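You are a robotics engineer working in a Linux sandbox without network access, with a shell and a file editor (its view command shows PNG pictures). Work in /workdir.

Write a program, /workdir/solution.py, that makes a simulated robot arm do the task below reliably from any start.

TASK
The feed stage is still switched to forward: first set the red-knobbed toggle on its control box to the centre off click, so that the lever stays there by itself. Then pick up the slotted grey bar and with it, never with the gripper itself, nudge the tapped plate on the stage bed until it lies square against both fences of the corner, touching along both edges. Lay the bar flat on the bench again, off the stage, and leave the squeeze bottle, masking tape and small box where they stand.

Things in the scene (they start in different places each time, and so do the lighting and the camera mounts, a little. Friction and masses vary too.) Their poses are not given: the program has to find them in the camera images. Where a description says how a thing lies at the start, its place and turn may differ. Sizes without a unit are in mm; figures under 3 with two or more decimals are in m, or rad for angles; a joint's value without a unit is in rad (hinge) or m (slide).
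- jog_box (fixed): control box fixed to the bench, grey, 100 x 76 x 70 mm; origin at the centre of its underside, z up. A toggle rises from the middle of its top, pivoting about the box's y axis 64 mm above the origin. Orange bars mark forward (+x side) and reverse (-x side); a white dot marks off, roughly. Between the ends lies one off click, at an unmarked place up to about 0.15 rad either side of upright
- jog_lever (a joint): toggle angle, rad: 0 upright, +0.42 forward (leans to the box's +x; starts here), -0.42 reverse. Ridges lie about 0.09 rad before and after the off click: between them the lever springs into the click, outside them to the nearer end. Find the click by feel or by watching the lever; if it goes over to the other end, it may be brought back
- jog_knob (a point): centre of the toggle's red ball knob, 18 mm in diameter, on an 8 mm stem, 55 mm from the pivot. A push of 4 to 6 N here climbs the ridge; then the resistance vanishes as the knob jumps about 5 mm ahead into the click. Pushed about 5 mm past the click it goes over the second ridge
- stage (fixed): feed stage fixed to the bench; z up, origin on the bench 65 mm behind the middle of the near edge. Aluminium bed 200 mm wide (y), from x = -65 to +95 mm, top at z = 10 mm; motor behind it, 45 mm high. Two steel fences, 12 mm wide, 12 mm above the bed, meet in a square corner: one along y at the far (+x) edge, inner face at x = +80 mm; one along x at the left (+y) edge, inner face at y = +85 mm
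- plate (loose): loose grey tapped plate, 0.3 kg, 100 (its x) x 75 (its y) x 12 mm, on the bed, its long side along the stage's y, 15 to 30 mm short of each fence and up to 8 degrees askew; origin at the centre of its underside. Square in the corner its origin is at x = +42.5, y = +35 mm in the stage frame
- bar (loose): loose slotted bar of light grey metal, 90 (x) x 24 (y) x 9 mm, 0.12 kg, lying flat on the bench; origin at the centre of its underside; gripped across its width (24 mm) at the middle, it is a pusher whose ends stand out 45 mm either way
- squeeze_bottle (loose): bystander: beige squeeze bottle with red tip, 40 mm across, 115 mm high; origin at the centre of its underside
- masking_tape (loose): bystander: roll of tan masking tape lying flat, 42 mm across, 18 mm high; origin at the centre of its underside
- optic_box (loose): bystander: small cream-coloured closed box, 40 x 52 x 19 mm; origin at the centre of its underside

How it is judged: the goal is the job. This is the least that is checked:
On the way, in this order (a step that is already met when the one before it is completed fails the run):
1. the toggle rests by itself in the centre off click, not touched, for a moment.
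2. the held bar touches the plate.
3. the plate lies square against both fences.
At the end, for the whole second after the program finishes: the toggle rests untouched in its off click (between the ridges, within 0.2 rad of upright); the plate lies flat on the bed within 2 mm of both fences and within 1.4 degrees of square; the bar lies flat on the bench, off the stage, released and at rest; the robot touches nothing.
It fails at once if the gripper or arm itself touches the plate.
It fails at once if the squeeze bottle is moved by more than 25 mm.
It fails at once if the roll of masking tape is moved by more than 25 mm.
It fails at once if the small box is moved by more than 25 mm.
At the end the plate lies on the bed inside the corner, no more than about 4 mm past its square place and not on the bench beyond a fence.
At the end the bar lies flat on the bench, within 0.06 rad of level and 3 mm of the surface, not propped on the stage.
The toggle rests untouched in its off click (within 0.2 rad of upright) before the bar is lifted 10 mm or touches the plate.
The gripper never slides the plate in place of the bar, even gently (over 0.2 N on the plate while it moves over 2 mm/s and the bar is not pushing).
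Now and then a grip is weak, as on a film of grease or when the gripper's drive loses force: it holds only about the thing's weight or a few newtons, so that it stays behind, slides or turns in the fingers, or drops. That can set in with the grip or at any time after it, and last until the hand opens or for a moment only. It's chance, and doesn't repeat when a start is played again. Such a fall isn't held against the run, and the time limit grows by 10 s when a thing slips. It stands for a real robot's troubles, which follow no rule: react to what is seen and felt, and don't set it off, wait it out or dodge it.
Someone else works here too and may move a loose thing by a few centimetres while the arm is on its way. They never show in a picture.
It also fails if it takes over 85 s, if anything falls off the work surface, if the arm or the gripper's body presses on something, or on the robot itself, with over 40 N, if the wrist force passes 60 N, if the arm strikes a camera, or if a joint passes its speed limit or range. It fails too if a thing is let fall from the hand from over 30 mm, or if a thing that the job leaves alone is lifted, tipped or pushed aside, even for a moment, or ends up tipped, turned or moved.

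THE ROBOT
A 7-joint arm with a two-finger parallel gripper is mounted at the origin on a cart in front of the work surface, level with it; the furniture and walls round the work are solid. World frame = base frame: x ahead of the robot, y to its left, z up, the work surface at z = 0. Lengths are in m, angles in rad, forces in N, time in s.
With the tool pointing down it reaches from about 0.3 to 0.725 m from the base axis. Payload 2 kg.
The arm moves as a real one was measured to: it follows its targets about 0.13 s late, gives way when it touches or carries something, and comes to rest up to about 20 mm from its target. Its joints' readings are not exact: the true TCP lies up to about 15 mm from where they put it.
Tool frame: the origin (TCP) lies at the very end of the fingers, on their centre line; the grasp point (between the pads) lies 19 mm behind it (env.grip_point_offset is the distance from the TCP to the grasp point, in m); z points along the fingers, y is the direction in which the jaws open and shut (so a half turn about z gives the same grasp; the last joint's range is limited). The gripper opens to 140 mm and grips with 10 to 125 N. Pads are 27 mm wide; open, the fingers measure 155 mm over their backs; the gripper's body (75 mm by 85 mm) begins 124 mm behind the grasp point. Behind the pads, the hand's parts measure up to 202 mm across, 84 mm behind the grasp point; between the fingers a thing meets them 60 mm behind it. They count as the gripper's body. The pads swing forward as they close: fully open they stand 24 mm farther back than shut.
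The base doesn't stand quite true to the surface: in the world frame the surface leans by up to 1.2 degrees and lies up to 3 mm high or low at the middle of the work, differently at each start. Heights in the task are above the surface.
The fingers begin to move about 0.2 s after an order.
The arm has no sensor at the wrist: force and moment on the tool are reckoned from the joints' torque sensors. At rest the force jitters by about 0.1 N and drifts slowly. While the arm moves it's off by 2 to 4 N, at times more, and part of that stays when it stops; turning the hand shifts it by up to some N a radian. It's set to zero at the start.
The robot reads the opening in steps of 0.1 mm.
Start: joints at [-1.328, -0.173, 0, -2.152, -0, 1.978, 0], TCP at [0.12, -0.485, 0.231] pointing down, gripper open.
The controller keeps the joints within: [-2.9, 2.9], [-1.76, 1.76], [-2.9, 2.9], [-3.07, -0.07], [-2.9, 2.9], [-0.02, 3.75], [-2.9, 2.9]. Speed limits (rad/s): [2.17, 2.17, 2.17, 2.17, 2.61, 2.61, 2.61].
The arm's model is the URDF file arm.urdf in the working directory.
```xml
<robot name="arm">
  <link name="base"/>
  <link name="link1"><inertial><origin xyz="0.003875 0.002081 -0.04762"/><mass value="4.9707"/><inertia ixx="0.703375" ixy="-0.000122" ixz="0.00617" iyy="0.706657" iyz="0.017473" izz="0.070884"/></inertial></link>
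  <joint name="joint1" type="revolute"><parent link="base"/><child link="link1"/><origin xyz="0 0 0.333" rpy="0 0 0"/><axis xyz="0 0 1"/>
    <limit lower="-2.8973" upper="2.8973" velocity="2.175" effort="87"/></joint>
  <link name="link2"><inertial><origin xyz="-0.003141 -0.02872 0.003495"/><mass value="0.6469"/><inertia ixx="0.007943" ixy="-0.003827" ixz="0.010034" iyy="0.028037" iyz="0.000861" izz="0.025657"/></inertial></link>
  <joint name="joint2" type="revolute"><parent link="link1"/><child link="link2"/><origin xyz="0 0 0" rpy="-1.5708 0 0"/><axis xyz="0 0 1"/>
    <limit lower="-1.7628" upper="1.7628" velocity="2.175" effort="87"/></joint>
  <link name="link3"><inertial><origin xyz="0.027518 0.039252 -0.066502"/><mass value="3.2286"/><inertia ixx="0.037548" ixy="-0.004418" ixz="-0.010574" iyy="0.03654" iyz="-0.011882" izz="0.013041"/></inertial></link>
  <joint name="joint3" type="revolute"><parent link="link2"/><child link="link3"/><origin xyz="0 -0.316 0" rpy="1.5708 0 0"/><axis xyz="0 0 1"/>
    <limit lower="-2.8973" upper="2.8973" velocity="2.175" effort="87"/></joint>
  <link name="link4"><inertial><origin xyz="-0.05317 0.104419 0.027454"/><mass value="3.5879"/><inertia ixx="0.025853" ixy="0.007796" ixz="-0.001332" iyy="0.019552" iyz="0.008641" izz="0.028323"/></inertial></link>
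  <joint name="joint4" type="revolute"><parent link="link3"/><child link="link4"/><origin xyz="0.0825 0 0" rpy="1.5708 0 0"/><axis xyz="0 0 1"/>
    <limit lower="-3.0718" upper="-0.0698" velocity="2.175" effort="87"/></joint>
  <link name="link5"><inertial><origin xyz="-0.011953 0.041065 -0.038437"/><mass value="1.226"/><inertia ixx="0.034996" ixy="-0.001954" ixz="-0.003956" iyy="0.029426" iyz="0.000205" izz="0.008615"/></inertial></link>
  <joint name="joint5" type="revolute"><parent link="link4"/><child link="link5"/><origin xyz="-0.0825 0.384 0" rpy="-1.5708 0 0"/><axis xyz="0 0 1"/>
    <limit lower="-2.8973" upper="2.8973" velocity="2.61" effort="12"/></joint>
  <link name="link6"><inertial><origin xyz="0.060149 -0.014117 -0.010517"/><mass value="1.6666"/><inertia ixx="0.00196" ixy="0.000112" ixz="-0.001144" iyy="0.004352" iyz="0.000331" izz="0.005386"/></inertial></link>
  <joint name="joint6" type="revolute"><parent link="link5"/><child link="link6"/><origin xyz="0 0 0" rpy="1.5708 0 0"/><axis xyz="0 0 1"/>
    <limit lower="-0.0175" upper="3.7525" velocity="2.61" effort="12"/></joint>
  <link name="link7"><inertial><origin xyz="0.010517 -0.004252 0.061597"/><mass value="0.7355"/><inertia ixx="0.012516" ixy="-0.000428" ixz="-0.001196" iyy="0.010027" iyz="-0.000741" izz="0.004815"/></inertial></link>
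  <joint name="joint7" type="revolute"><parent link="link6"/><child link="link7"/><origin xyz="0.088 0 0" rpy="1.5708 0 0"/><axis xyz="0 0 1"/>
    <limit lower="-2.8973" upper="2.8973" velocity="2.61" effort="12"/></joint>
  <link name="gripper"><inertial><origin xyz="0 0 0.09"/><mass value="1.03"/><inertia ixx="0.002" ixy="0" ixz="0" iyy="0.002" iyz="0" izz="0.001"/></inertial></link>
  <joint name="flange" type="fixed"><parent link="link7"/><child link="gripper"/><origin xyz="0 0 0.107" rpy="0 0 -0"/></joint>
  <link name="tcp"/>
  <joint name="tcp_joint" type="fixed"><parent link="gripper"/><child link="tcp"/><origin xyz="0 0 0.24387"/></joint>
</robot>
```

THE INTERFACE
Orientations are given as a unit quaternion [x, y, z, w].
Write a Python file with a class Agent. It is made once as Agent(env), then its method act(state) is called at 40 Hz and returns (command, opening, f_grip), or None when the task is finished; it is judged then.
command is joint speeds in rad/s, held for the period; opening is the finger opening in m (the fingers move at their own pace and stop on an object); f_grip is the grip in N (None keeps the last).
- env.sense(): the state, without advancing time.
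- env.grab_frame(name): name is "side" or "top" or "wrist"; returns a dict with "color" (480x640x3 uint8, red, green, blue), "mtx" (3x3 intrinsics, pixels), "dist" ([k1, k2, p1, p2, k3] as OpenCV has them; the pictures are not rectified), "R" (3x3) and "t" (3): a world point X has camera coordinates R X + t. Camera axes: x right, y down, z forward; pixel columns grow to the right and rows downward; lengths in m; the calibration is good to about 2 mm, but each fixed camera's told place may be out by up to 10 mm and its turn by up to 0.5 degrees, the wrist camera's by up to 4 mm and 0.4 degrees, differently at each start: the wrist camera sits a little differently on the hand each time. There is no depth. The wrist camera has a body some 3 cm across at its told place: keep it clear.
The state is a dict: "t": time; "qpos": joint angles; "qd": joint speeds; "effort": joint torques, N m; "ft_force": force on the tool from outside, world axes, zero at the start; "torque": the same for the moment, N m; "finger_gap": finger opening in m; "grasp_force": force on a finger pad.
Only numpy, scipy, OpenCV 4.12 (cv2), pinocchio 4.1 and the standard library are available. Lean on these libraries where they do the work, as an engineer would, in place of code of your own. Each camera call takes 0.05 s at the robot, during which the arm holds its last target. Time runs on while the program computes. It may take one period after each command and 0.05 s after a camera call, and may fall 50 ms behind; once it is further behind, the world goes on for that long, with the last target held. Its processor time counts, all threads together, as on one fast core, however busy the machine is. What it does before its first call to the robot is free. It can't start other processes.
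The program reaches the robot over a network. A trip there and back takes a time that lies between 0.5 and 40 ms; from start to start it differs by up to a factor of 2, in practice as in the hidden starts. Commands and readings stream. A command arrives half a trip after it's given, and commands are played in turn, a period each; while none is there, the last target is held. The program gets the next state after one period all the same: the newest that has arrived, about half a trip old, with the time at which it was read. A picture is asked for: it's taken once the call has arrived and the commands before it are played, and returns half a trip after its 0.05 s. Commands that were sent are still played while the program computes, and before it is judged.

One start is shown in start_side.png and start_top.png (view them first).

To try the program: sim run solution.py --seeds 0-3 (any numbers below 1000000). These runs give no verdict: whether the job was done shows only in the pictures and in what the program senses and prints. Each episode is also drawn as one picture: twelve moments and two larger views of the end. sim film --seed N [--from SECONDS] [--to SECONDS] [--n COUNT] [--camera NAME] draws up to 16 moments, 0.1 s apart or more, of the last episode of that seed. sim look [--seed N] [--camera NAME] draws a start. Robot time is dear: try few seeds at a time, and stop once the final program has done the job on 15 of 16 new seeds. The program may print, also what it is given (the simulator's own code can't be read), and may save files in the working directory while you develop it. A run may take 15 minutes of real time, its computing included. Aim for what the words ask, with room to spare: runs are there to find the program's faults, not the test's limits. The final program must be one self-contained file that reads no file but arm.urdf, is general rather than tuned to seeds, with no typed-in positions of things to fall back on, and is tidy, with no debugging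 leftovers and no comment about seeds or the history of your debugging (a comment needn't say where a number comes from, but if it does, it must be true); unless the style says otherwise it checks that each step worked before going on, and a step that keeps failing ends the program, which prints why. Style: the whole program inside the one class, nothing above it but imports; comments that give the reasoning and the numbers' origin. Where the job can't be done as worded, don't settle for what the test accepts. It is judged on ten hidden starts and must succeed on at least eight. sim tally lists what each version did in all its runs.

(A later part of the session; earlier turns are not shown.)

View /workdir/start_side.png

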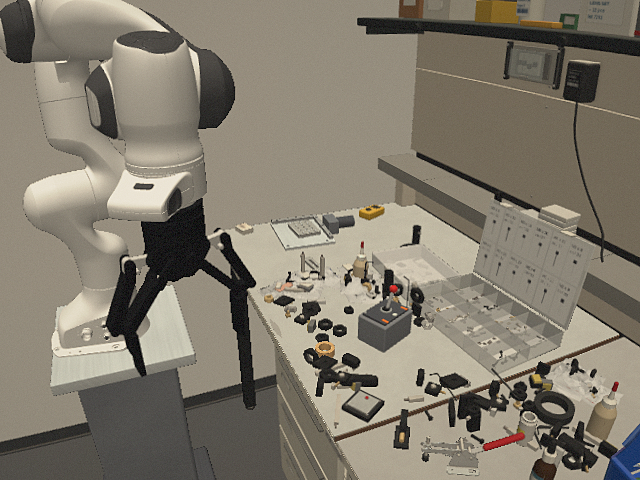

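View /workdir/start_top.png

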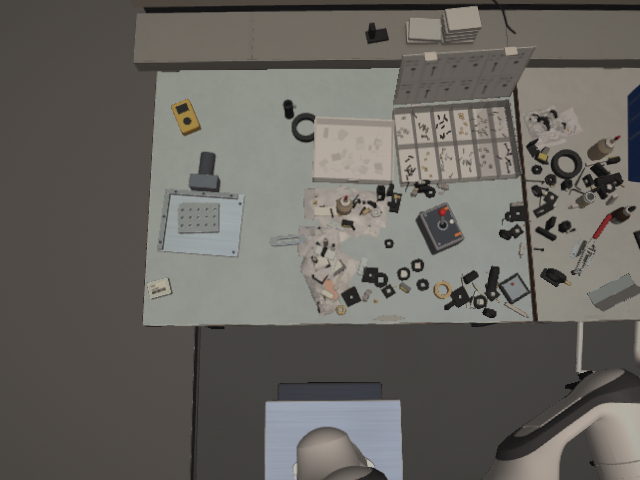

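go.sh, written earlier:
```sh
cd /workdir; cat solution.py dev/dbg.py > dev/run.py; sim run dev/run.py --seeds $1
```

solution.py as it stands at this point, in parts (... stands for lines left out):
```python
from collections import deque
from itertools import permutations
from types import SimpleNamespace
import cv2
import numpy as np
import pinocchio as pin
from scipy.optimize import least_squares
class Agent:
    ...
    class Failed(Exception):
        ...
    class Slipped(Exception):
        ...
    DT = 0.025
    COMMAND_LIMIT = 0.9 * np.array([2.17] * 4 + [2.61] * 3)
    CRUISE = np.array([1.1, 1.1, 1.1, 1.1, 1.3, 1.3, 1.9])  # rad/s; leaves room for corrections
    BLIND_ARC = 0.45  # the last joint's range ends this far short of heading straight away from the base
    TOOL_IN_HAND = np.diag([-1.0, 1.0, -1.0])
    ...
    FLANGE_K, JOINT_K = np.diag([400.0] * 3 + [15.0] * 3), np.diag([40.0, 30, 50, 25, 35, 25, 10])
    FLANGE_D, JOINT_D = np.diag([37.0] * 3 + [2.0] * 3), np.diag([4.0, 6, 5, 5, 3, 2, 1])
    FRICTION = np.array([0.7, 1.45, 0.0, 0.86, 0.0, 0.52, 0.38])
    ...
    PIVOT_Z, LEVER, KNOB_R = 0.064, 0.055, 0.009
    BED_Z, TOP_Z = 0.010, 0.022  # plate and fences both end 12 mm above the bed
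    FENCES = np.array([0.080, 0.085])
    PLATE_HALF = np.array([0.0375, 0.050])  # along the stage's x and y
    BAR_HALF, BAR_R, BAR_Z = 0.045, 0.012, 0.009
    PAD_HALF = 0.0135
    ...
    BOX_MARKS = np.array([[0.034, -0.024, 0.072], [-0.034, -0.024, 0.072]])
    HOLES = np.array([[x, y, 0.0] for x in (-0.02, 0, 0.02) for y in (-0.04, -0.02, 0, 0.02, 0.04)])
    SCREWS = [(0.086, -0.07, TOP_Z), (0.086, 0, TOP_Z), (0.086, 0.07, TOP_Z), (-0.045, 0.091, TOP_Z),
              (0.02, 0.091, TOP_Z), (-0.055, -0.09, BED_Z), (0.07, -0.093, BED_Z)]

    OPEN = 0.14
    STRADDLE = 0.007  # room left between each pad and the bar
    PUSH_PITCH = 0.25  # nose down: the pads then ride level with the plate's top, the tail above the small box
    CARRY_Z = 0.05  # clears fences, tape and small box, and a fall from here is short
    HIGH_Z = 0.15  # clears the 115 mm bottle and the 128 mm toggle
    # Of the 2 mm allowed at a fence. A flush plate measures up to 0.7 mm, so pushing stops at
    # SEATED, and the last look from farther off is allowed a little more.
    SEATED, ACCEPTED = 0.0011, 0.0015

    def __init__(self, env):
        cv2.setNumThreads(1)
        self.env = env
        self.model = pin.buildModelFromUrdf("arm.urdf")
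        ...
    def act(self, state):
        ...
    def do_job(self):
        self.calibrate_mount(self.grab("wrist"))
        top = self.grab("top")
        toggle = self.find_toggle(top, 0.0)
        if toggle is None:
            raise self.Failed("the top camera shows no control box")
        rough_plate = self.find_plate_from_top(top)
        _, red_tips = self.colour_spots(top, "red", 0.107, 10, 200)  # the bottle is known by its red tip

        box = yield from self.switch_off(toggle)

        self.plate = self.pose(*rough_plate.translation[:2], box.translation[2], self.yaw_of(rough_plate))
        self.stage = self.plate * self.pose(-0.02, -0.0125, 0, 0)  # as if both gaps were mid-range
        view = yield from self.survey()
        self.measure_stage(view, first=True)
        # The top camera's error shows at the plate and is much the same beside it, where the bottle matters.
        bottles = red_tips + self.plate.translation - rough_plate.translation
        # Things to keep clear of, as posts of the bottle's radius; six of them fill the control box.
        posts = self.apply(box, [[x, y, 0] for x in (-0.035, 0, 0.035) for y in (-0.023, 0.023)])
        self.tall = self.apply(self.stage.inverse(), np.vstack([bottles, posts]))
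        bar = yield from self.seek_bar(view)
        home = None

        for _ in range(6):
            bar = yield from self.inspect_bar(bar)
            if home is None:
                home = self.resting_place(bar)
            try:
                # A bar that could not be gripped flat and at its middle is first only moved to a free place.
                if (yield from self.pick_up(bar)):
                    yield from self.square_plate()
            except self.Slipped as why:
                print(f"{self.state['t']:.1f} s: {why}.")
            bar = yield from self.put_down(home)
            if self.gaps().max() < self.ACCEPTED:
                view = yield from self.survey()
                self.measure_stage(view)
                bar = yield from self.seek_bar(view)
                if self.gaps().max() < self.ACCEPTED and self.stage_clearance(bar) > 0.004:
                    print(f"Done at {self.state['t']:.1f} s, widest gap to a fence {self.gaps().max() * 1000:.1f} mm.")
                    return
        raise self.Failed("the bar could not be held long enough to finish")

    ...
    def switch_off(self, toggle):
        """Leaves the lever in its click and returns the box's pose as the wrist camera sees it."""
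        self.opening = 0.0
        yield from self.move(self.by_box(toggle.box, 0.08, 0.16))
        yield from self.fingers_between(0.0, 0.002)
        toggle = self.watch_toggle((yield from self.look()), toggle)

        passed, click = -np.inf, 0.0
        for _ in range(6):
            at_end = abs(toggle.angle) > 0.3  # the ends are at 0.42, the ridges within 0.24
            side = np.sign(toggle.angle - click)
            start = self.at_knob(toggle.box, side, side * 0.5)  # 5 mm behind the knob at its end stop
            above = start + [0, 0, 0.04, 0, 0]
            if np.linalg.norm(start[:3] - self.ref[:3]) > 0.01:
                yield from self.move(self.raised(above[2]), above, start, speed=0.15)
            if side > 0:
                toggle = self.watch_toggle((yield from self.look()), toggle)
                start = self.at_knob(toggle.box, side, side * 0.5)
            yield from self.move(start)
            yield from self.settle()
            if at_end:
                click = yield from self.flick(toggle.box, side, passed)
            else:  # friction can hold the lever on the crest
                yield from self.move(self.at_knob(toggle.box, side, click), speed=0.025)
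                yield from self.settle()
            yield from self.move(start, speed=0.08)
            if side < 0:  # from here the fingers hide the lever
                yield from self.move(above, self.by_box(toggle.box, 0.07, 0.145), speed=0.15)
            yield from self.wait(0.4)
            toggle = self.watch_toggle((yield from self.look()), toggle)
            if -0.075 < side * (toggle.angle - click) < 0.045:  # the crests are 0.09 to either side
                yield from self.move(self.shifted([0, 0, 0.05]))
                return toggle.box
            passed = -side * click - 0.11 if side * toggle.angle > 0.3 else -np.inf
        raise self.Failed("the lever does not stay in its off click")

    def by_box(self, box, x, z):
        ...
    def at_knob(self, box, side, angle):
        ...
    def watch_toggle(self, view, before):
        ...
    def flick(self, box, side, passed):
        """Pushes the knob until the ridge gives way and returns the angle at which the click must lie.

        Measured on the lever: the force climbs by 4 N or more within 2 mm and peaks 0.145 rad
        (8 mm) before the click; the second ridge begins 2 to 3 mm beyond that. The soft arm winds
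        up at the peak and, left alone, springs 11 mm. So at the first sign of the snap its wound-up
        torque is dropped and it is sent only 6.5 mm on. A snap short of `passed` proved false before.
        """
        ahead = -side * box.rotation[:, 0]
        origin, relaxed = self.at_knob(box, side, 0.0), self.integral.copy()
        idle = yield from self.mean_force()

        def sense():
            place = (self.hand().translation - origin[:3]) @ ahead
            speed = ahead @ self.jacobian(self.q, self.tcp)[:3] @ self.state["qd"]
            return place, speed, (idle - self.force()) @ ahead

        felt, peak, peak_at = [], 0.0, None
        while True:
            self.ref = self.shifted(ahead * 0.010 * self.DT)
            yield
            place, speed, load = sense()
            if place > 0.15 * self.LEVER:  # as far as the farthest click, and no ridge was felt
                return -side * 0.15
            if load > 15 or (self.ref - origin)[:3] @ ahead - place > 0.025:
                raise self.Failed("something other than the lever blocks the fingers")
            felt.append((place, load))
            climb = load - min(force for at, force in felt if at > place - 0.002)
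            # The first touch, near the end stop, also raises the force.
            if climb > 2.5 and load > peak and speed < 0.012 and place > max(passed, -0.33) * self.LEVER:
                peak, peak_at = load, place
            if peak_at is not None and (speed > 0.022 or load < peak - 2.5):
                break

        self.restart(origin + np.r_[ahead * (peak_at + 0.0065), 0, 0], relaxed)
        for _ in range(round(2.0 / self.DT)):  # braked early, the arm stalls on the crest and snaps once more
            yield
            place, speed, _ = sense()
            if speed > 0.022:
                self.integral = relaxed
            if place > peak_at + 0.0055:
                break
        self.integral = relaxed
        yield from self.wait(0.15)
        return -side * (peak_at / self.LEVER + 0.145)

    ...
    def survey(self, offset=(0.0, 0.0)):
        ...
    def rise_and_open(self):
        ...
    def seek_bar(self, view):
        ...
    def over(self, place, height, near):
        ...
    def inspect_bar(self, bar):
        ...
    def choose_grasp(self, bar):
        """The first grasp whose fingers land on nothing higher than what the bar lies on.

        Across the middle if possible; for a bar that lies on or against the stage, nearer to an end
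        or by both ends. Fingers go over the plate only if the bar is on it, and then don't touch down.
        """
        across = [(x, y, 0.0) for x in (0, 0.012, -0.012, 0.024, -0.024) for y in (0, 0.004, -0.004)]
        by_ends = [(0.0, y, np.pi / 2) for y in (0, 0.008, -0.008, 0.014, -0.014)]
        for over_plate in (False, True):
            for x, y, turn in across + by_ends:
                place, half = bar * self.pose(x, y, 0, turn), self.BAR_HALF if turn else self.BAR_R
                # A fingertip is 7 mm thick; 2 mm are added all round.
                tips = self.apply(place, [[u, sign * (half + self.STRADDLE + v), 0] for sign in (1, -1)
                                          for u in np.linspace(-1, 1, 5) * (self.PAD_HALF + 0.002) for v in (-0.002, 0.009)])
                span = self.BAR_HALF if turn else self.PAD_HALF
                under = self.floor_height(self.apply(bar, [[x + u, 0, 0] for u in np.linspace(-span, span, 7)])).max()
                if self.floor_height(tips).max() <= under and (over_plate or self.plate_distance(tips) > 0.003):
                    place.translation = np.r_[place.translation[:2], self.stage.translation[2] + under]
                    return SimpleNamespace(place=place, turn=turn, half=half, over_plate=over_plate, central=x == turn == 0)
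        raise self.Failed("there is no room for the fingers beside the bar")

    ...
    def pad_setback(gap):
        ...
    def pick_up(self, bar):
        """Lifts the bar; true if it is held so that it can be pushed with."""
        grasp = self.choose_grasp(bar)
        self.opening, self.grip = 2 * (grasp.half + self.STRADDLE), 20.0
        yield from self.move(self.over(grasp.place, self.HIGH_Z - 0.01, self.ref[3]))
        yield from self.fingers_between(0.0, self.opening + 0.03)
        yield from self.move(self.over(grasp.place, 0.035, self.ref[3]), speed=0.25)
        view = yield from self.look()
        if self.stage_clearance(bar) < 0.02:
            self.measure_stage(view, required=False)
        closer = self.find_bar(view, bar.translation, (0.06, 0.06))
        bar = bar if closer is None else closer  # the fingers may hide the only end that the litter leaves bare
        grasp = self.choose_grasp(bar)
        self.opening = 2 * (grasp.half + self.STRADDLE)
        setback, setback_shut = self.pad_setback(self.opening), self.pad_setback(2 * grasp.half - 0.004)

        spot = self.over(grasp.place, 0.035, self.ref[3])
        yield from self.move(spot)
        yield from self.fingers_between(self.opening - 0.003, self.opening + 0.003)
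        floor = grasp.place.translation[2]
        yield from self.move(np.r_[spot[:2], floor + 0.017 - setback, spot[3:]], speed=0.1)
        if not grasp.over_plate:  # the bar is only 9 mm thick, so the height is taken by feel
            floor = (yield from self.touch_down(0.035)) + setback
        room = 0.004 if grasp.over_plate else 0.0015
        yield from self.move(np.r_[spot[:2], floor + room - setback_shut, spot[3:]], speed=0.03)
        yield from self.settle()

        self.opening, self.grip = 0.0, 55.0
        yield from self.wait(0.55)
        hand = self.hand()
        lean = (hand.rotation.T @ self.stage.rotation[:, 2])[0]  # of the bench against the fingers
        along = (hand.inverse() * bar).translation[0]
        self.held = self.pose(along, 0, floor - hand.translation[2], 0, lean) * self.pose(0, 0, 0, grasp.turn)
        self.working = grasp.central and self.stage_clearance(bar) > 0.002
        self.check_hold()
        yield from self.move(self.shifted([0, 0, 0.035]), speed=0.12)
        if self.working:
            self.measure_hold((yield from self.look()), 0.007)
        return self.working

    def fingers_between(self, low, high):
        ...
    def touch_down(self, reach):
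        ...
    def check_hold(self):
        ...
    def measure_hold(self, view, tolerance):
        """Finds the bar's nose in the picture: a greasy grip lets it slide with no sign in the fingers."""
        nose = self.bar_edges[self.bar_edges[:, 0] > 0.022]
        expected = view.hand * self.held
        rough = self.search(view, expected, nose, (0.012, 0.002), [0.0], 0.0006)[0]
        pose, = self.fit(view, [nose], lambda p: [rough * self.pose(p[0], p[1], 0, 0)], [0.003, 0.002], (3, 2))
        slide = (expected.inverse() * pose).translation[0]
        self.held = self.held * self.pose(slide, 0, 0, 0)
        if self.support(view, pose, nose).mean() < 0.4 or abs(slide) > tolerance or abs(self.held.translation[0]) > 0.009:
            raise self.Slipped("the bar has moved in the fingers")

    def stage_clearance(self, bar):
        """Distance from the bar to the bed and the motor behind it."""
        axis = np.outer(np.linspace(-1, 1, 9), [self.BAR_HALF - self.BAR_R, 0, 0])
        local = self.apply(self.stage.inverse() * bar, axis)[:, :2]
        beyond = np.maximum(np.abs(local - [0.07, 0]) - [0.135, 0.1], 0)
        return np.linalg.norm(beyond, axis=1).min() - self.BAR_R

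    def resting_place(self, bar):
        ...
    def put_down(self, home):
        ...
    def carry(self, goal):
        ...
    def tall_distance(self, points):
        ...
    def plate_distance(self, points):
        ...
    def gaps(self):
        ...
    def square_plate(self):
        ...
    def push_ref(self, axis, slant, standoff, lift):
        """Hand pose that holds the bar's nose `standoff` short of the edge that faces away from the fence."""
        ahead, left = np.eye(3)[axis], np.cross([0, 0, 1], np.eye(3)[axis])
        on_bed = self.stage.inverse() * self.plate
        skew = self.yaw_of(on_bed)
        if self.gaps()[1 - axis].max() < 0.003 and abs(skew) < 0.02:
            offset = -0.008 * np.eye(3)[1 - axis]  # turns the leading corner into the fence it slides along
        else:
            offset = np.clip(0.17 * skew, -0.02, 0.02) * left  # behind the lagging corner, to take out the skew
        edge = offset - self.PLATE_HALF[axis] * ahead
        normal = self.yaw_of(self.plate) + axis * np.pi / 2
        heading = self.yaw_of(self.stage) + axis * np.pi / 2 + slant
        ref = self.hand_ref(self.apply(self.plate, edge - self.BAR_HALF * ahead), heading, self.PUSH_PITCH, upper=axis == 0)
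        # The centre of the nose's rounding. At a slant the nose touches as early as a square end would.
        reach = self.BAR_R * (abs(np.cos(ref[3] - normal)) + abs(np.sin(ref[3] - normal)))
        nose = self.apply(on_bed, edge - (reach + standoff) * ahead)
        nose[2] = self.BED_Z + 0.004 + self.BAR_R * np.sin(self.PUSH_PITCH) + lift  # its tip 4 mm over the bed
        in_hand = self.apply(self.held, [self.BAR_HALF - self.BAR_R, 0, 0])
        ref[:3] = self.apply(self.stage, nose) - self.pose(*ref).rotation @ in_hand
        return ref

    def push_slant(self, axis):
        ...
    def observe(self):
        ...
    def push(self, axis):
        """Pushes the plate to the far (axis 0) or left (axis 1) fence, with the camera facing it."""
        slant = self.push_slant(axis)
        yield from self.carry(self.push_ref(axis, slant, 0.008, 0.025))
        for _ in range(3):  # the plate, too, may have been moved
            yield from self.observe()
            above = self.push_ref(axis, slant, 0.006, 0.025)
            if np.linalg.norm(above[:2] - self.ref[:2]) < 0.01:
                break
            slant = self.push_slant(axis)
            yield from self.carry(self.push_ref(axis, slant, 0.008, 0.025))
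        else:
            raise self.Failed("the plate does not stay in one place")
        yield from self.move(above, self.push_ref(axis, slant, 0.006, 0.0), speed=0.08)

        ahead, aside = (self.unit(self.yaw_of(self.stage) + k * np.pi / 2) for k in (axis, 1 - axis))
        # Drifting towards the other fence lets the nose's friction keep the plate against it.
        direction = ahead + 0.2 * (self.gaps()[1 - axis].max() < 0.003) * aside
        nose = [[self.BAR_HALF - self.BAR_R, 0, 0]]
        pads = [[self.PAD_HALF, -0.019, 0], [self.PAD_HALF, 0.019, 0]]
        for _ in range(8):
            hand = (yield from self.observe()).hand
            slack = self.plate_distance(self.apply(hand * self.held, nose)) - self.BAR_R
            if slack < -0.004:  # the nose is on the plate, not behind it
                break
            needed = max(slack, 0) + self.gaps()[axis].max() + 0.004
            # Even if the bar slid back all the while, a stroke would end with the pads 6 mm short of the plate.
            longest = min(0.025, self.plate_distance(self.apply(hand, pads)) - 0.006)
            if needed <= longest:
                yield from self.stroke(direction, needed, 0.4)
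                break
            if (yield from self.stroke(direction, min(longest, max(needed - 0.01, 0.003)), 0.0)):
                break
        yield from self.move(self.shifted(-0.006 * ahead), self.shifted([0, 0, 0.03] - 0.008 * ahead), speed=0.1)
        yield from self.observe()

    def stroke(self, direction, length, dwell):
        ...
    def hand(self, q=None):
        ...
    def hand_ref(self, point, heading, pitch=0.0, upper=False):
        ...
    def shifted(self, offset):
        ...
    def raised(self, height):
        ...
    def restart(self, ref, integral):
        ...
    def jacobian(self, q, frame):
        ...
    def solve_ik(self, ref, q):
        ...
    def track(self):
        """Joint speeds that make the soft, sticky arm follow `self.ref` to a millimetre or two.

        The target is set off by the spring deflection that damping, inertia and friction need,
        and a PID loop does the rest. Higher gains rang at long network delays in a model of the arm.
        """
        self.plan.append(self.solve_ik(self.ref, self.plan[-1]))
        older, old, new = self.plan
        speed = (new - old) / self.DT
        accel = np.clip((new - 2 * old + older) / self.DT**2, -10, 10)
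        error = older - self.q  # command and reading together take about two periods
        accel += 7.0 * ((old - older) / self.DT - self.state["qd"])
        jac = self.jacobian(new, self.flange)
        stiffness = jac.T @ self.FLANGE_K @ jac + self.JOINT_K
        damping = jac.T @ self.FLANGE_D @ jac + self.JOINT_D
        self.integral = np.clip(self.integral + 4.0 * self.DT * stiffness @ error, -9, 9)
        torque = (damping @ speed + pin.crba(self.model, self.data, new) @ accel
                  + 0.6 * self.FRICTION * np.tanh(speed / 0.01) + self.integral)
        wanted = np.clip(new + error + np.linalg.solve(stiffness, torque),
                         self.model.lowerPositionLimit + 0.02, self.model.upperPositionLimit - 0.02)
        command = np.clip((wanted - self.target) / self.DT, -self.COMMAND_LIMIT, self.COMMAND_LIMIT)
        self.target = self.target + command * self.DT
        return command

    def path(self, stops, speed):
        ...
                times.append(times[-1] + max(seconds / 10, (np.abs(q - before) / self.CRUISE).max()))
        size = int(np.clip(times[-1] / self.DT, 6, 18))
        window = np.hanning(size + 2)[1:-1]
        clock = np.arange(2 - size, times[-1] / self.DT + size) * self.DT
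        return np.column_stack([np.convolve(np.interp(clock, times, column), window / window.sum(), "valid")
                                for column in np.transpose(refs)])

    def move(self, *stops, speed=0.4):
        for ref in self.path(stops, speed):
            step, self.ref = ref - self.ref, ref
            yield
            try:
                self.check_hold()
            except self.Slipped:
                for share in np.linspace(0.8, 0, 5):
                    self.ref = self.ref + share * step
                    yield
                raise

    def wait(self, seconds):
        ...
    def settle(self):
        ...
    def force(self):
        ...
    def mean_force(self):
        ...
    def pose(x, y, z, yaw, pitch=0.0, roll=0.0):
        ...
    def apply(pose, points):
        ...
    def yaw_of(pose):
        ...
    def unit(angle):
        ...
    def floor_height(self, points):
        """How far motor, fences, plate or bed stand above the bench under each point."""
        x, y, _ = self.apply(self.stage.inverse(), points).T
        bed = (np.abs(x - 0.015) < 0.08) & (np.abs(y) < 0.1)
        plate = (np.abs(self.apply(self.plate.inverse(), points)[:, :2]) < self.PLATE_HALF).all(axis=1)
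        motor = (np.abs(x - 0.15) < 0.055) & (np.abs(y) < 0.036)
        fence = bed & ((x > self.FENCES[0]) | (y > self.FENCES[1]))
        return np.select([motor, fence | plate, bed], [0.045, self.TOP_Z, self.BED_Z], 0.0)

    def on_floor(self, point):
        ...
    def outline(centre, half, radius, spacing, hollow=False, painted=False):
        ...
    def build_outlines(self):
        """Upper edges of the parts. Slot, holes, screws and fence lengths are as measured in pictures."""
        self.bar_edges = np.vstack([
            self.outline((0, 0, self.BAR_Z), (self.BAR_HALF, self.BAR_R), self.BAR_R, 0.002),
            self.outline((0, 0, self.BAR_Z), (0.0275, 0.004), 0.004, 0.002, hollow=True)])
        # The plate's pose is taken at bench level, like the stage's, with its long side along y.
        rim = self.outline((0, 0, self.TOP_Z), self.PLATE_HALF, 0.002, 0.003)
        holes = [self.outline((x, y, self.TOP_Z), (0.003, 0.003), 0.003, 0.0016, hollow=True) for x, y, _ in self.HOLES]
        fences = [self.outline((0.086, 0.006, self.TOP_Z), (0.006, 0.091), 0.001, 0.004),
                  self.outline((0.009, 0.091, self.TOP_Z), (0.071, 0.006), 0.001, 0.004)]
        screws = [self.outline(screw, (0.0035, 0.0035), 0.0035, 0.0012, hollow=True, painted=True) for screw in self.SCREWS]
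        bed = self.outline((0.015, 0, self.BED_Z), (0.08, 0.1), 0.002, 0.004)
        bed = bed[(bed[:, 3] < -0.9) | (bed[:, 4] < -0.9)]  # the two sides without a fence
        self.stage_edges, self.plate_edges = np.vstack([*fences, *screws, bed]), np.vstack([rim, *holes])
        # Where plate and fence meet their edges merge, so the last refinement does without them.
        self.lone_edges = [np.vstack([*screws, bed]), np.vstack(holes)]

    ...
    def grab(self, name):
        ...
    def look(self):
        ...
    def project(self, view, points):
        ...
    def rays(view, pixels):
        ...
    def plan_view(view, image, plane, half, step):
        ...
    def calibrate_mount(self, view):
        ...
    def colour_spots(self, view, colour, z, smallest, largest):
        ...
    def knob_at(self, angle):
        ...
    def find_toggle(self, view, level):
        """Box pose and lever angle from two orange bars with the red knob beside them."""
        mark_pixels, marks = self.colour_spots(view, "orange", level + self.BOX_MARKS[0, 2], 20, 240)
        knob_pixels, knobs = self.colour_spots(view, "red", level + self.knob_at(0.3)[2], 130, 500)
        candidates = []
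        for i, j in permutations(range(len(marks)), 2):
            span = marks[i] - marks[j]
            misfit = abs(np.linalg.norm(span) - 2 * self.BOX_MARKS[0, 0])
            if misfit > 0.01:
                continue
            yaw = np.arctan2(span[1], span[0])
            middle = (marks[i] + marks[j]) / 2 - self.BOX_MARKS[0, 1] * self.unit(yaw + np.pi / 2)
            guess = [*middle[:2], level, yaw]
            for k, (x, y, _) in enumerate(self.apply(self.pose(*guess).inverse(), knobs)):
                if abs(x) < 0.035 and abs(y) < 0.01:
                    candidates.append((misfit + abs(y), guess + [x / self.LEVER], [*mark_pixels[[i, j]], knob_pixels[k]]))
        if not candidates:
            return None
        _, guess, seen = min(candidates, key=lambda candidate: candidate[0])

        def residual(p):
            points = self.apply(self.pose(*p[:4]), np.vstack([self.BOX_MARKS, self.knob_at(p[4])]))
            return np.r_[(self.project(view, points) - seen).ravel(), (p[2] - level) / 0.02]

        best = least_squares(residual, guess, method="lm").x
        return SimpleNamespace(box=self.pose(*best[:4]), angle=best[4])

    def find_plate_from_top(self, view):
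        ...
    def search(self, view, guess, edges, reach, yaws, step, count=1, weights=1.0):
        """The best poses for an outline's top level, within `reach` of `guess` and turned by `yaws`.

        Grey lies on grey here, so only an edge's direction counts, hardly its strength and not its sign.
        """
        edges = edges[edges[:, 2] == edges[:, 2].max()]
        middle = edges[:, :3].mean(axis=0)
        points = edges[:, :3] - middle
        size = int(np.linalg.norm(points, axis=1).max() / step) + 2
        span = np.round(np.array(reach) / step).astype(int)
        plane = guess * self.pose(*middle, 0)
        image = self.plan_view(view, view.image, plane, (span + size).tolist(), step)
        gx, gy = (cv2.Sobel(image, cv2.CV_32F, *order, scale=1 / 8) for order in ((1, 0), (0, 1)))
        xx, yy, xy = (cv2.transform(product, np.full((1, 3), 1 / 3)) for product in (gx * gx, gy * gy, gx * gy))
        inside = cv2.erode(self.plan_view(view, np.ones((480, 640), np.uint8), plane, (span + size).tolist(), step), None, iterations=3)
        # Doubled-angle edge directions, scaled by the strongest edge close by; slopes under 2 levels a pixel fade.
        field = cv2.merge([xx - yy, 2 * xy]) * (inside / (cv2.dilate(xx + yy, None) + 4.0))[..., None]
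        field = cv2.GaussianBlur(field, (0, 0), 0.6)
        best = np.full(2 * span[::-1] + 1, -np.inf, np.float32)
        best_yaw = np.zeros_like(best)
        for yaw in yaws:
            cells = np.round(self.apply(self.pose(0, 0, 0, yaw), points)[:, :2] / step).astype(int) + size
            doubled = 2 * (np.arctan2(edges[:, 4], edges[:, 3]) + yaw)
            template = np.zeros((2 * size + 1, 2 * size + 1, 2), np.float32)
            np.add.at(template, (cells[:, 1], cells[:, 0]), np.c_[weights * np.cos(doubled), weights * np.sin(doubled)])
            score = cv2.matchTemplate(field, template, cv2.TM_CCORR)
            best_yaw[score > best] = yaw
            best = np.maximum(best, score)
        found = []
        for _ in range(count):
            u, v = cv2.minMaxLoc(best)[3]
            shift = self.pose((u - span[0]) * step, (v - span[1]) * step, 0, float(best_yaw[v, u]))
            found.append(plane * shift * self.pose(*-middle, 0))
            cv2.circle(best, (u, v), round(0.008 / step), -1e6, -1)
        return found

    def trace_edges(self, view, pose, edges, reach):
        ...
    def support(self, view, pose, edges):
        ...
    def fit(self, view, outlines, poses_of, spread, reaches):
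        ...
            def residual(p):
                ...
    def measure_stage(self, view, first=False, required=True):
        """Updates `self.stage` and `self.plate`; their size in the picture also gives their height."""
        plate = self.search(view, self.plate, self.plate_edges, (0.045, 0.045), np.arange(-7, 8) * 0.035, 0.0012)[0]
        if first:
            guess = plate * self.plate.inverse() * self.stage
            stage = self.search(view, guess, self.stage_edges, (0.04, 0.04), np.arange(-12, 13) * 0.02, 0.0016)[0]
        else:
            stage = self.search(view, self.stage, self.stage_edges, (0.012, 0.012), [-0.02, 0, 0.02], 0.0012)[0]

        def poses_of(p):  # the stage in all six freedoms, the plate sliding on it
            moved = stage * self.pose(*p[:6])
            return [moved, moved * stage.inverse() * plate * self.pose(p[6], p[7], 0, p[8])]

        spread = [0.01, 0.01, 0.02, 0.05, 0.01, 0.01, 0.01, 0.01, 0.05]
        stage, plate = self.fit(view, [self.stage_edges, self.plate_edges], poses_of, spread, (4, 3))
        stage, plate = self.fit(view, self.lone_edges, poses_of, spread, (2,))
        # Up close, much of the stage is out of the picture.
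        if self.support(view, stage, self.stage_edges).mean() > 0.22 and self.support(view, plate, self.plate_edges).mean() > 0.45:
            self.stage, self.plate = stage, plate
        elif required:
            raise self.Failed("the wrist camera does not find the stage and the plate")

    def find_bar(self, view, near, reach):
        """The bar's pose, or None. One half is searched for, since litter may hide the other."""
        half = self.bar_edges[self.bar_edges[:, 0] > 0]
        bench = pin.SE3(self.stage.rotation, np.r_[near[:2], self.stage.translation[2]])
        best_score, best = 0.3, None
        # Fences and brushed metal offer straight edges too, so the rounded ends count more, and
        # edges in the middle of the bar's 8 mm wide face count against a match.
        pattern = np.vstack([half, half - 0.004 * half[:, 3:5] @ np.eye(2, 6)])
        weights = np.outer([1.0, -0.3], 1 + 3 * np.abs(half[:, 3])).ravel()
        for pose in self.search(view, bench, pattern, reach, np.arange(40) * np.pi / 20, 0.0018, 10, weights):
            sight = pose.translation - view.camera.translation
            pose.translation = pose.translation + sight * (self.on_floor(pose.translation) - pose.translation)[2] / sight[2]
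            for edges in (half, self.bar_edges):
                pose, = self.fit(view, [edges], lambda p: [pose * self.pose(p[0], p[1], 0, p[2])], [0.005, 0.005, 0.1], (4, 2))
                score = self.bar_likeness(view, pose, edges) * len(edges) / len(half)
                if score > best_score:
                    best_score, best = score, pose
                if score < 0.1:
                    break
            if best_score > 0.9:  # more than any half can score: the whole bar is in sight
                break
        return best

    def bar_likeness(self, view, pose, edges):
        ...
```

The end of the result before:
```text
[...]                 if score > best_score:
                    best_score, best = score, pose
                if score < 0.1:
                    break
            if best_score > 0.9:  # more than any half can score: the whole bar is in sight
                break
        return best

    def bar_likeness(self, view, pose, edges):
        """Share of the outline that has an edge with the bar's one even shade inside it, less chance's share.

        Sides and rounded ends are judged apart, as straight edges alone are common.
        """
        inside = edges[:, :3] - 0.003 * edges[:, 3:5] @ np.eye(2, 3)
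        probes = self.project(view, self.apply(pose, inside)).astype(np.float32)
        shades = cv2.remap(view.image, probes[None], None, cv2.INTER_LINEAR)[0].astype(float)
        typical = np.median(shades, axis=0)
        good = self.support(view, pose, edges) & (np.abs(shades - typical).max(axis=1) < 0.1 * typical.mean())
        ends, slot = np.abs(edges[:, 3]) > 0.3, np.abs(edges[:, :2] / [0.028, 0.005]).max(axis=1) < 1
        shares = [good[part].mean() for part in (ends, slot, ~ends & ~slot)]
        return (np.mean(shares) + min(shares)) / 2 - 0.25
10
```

```bash
cd /workdir; python - <<'E'
s=open('solution.py').read()
def R(a,b):
    global s
    assert s.count(a)==1,a
    s=s.replace(a,b)
R('''            if slack < -0.004:  # the nose is on the plate, not behind it
                break
''','''            if slack < -0.004:  # as when the bar has tipped up in the fingers
                raise self.Slipped("the bar's nose is on the plate, not behind it")
''')
R('''        plate = self.search(view, self.plate, self.plate_edges, (0.045, 0.045), np.arange(-7, 8) * 0.035, 0.0012)[0]
''','''        reach = 0.07 if first else 0.045  # it may have been moved; at first the top camera's error adds to that
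        plate = self.search(view, self.plate, self.plate_edges, (reach, reach), np.arange(-7, 8) * 0.035, 0.0012)[0]
''')
R('''        # Up close, much of the stage is out of the picture.
        if self.support(view, stage, self.stage_edges).mean() > 0.22 and self.support(view, plate, self.plate_edges).mean() > 0.45:
''','''        # Up close, much of the stage is out of the picture. A view not aimed at it has to show more.
        seen = [self.support(view, stage, self.stage_edges).mean(), self.support(view, plate, self.plate_edges).mean()]
        if np.greater(seen, (0.22, 0.45) if required else (0.45, 0.6)).all():
''')
R("A flush plate measures up to 0.7 mm, so pushing stops at\n    # SEATED, and the last look from farther off is allowed a little more.","A flush plate can measure up to 1 mm, so pushing stops at\n    # SEATED, and the last look from farther off is allowed a little more.")
R("Higher gains rang at long network delays in a model of the arm.","Higher gains would ring at long network delays.")
R("A snap short of `passed` proved false before.","Snaps short of the angle `passed` are\n        ignored, because the lever went back to its end after one there.")
R('''                yield from self.move(self.shifted([0, 0, 0.05]))
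''','''                print(f"{self.state['t']:.1f} s: lever at rest at {toggle.angle:.2f} rad, click felt at {click:.2f}.")
                yield from self.move(self.shifted([0, 0, 0.05]))
''')
R('''                    print(f"Done at {self.state['t']:.1f} s, widest gap to a fence {self.gaps().max() * 1000:.1f} mm.")
''','''                    print(f"{self.state['t']:.1f} s: done; widest gap to a fence {self.gaps().max() * 1000:.1f} mm,"
                          f" bar {self.stage_clearance(bar) * 1000:.0f} mm off the stage.")
''')
R('''                tips = self.apply(place, [[u, sign * (half + self.STRADDLE + v), 0] for sign in (1, -1)
                                          for u in np.linspace(-1, 1, 5) * (self.PAD_HALF + 0.002) for v in (-0.002, 0.009)])
''','''                tips = self.apply(place, [[u, sign * (half + self.STRADDLE + v), 0]
                                          for u in np.linspace(-1, 1, 5) * (self.PAD_HALF + 0.002)
                                          for v in (-0.002, 0.009) for sign in (1, -1)])
''')
R('''                    return SimpleNamespace(place=place, turn=turn, half=half, over_plate=over_plate, central=x == turn == 0)
''','''                    central = x == 0 and turn == 0
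                    return SimpleNamespace(place=place, turn=turn, half=half, over_plate=over_plate, central=central)
''')
R('''        if self.support(view, pose, nose).mean() < 0.4 or abs(slide) > tolerance or abs(self.held.translation[0]) > 0.009:
''','''        in_place = abs(slide) < tolerance and abs(self.held.translation[0]) < 0.009
        if not in_place or self.support(view, pose, nose).mean() < 0.4:
''')
R('''        ref = self.hand_ref(self.apply(self.plate, edge - self.BAR_HALF * ahead), heading, self.PUSH_PITCH, upper=axis == 0)
''','''        roughly = self.apply(self.plate, edge - self.BAR_HALF * ahead)
        ref = self.hand_ref(roughly, heading, self.PUSH_PITCH, upper=axis == 0)
''')
R('''        holes = [self.outline((x, y, self.TOP_Z), (0.003, 0.003), 0.003, 0.0016, hollow=True) for x, y, _ in self.HOLES]
''','''        holes = [self.outline((x, y, self.TOP_Z), (0.003, 0.003), 0.003, 0.0016, hollow=True)
                 for x, y, _ in self.HOLES]
''')
R('''        screws = [self.outline(screw, (0.0035, 0.0035), 0.0035, 0.0012, hollow=True, painted=True) for screw in self.SCREWS]
''','''        screws = [self.outline(screw, (0.0035, 0.0035), 0.0035, 0.0012, hollow=True, painted=True)
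                  for screw in self.SCREWS]
''')
R('''                    candidates.append((misfit + abs(y), guess + [x / self.LEVER], [*mark_pixels[[i, j]], knob_pixels[k]]))
''','''                    pixels = [mark_pixels[i], mark_pixels[j], knob_pixels[k]]
                    candidates.append((misfit + abs(y), guess + [x / self.LEVER], pixels))
''')
R('''        image = self.plan_view(view, view.image, plane, (span + size).tolist(), step)
''','''        image, inside = (self.plan_view(view, picture, plane, (span + size).tolist(), step)
                         for picture in (view.image, np.ones(view.image.shape[:2], np.uint8)))
        inside = cv2.erode(inside, None, iterations=3)  # the picture's border is no edge
''')
R('''        inside = cv2.erode(self.plan_view(view, np.ones((480, 640), np.uint8), plane, (span + size).tolist(), step), None, iterations=3)
''','')
R('''            pose.translation = pose.translation + sight * (self.on_floor(pose.translation) - pose.translation)[2] / sight[2]
            for edges in (half, self.bar_edges):
                pose, = self.fit(view, [edges], lambda p: [pose * self.pose(p[0], p[1], 0, p[2])], [0.005, 0.005, 0.1], (4, 2))
''','''            higher = (self.on_floor(pose.translation) - pose.translation)[2]  # if it lies on the stage
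            pose.translation = pose.translation + sight * higher / sight[2]
            for edges in (half, self.bar_edges):
                pose, = self.fit(view, [edges], lambda p: [pose * self.pose(p[0], p[1], 0, p[2])],
                                 [0.005, 0.005, 0.1], (4, 2))
''')
R("        best_score, best = 0.3, None\n","        best_score, best = 0.3, None  # a half of the bar scores about 0.45 to 0.75, other things less than this\n")
R("        motor = (np.abs(x - 0.15) < 0.055) & (np.abs(y) < 0.036)\n","        motor = (np.abs(x - 0.15) < 0.055) & (np.abs(y) < 0.036)  # its footprint as seen in pictures\n")
R('''        beyond = np.maximum(np.abs(local - [0.07, 0]) - [0.135, 0.1], 0)
''','''        beyond = np.maximum(np.abs(local - [0.07, 0]) - [0.135, 0.1], 0)  # x from -65 to 205 mm, y within 100
''')
R('''        accel += 7.0 * ((old - older) / self.DT - self.state["qd"])
''','''        accel += 7.0 * ((old - older) / self.DT - self.state["qd"])  # damps the loop
''')
R('''        self.opening, self.grip = 0.0, 55.0
        yield from self.wait(0.55)
''','''        self.opening, self.grip = 0.0, 55.0
        yield from self.wait(0.55)  # 0.2 s until the fingers start, then the way and the squeeze
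''')
R('''    def move(self, *stops, speed=0.4):
''','''    def move(self, *stops, speed=0.4):
        """Follows a path; if the bar slips on the way, the hand eases to a stop first."""
''')
open('solution.py','w').write(s)
E
awk 'length>120' solution.py; for s in 219 229 213 234 266; do bash dev/go.sh $s; done > dev/o4.txt; grep -vE "hold|stroke|mount|drawn|printed| run$|stage [0-9]" dev/o4.txt | cut -c1-190
```

```text
seed 219: ran (36.93 s, 0.78 s of it while the program computed)
  peaks (forces smoothed over 0.04 s; joint_speed as a share of its limit): {'wrist_N': 9.08, 'joint_speed': 0.76}; upsets: ['bar was moved 19 mm at 9.2 s']
    tag 643_233
    2.1 toggle [ 471.8 -334.3   -3.3] 0.419
    3.0 toggle [ 471.3 -334.3   -2.2] 0.419
    6.3 flick click 0.080 farthest 0.113
    7.3 toggle [ 471.  -334.    -1.8] 0.095
    7.3 s: lever at rest at 0.09 rad, click felt at 0.08.
    9.8 bar 5 (array([476.1, 241.7,   5.8]), 0.26) [0.91, 0.9, 0.49, 0.48]
    10.8 bar 6 (array([475.1, 240.2,   5.9]), 0.25) [0.99, 0.48]
    12.2 bar 7 (array([474.1, 239.3,   5.9]), 0.26) [1.35, 0.71]
    13.7 touch 5.7 expected 5.9
    33.4 touch 8.2 expected 5.0
    35.3 bar 17 (array([478.7, 242.2,   5.8]), 0.25) [0.73, 0.71, 0.46, 0.35]
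    35.3 s: done; widest gap to a fence 0.1 mm, bar 50 mm off the stage.
seed 229: ran (35.54 s, 0.85 s of it while the program computed)
  peaks (forces smoothed over 0.04 s; joint_speed as a share of its limit): {'wrist_N': 9.82, 'joint_speed': 0.79}
    tag 547_151
    2.4 toggle [584.8 -73.5   1.6] 0.415
    3.4 toggle [584.5 -74.1   2.6] 0.419
    6.2 flick click 0.109 farthest 0.143
    7.2 toggle [584.6 -74.4   1.4] 0.120
    7.2 s: lever at rest at 0.12 rad, click felt at 0.11.
    8.7 bar 5 (array([433.4, 279.2,   6.1]), 1.41) [0.91, 0.47]
    10.2 bar 6 (array([430. , 278.9,   5.8]), 1.42) [1.12, 0.65]
    11.8 bar 7 (array([430.1, 278. ,   5.8]), 1.42) [1.18, 0.57]
    13.1 touch 7.7 expected 5.8
    31.1 touch 11.2 expected 5.5
    33.9 bar 17 (array([435. , 284.6,   3.5]), 1.42) [1.35, 0.66]
    33.9 s: done; widest gap to a fence 0.3 mm, bar 33 mm off the stage.
seed 213: ran (37.88 s, 0.94 s of it while the program computed)
  peaks (forces smoothed over 0.04 s; joint_speed as a share of its limit): {'wrist_N': 9.49, 'joint_speed': 0.79}
    tag 651_237
    2.1 toggle [ 512.4 -377.2    5. ] 0.403
    3.1 toggle [ 512.1 -377.6    6.1] 0.406
    7.2 flick click -0.055 farthest -0.011
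    8.4 toggle [ 512.1 -377.5    5.7] -0.052
    8.4 s: lever at rest at -0.05 rad, click felt at -0.06.
    10.8 bar 5 (array([485.8, 324.4,   7.6]), 1.65) [1.3, 0.69]
    12.5 bar 6 (array([482.8, 323.9,   7.6]), 1.62) [1.07, 0.68]
    14.0 bar 7 (array([482.7, 323.4,   7.6]), 1.65) [1.41, 0.71]
    15.4 touch 7.4 expected 7.6
    33.5 touch 10.6 expected 8.5
    36.1 bar 17 (array([487.4, 326.2,   7.8]), 1.63) [1.27, 0.69]
    36.1 s: done; widest gap to a fence 0.3 mm, bar 83 mm off the stage.
seed 234: ran (36.68 s, 0.86 s of it while the program computed)
  peaks (forces smoothed over 0.04 s; joint_speed as a share of its limit): {'wrist_N': 8.24, 'joint_speed': 0.83}; upsets: ['bar was moved 15 mm at 10.6 s']
    tag 689_213
    2.0 toggle [ 523.5 -293.5    1.5] 0.394
    3.0 toggle [ 523.1 -293.7    2.2] 0.400
    6.8 flick click 0.007 farthest 0.050
    7.9 toggle [ 523.1 -293.7    2.7] 0.007
    7.9 s: lever at rest at 0.01 rad, click felt at 0.01.
    10.0 bar 5 (array([525.6, 226.2,  13.6]), 0.57) [1.19, 0.65]
    11.0 bar 6 (array([539.1, 220.3,  13.3]), 0.57) [1.11, 0.59]
    12.6 bar 7 (array([538.8, 219.3,  13.3]), 0.57) [0.93, 0.75]
    14.1 touch 12.0 expected 13.4
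    33.1 touch 14.5 expected 14.0
    35.1 bar 17 (array([540.1, 223.6,  13.9]), -2.58) [1.37, 0.7]
    35.1 s: done; widest gap to a fence 0.4 mm, bar 26 mm off the stage.
seed 266: ran (39.43 s, 0.66 s of it while the program computed)
  peaks (forces smoothed over 0.04 s; joint_speed as a share of its limit): {'wrist_N': 11.75, 'joint_speed': 0.77}
    tag 511_323
    1.8 toggle [ 450.5 -210.7   -0.5] 0.402
    2.8 toggle [ 449.8 -210.8    0.8] 0.416
    7.4 flick click -0.018 farthest 0.027
    8.6 toggle [ 449.6 -211.1   -0.6] -0.008
    8.6 s: lever at rest at -0.01 rad, click felt at -0.02.
    10.9 bar 5 (array([453.2, 119.7,   7.4]), -2.9) [1.46, 0.71]
    12.3 bar 6 (array([454.5, 114.1,   7.4]), -2.9) [1.33, 0.62]
    13.7 bar 7 (array([453.7, 112.8,   7.4]), 0.24) [1.23, 0.7]
    15.2 touch 6.0 expected 7.4
    35.3 touch 8.7 expected 7.7
    37.7 bar 17 (array([454.3, 121.9,   7.2]), -2.91) [1.04, 0.68]
    37.7 s: done; widest gap to a fence 0.2 mm, bar 74 mm off the stage.
```

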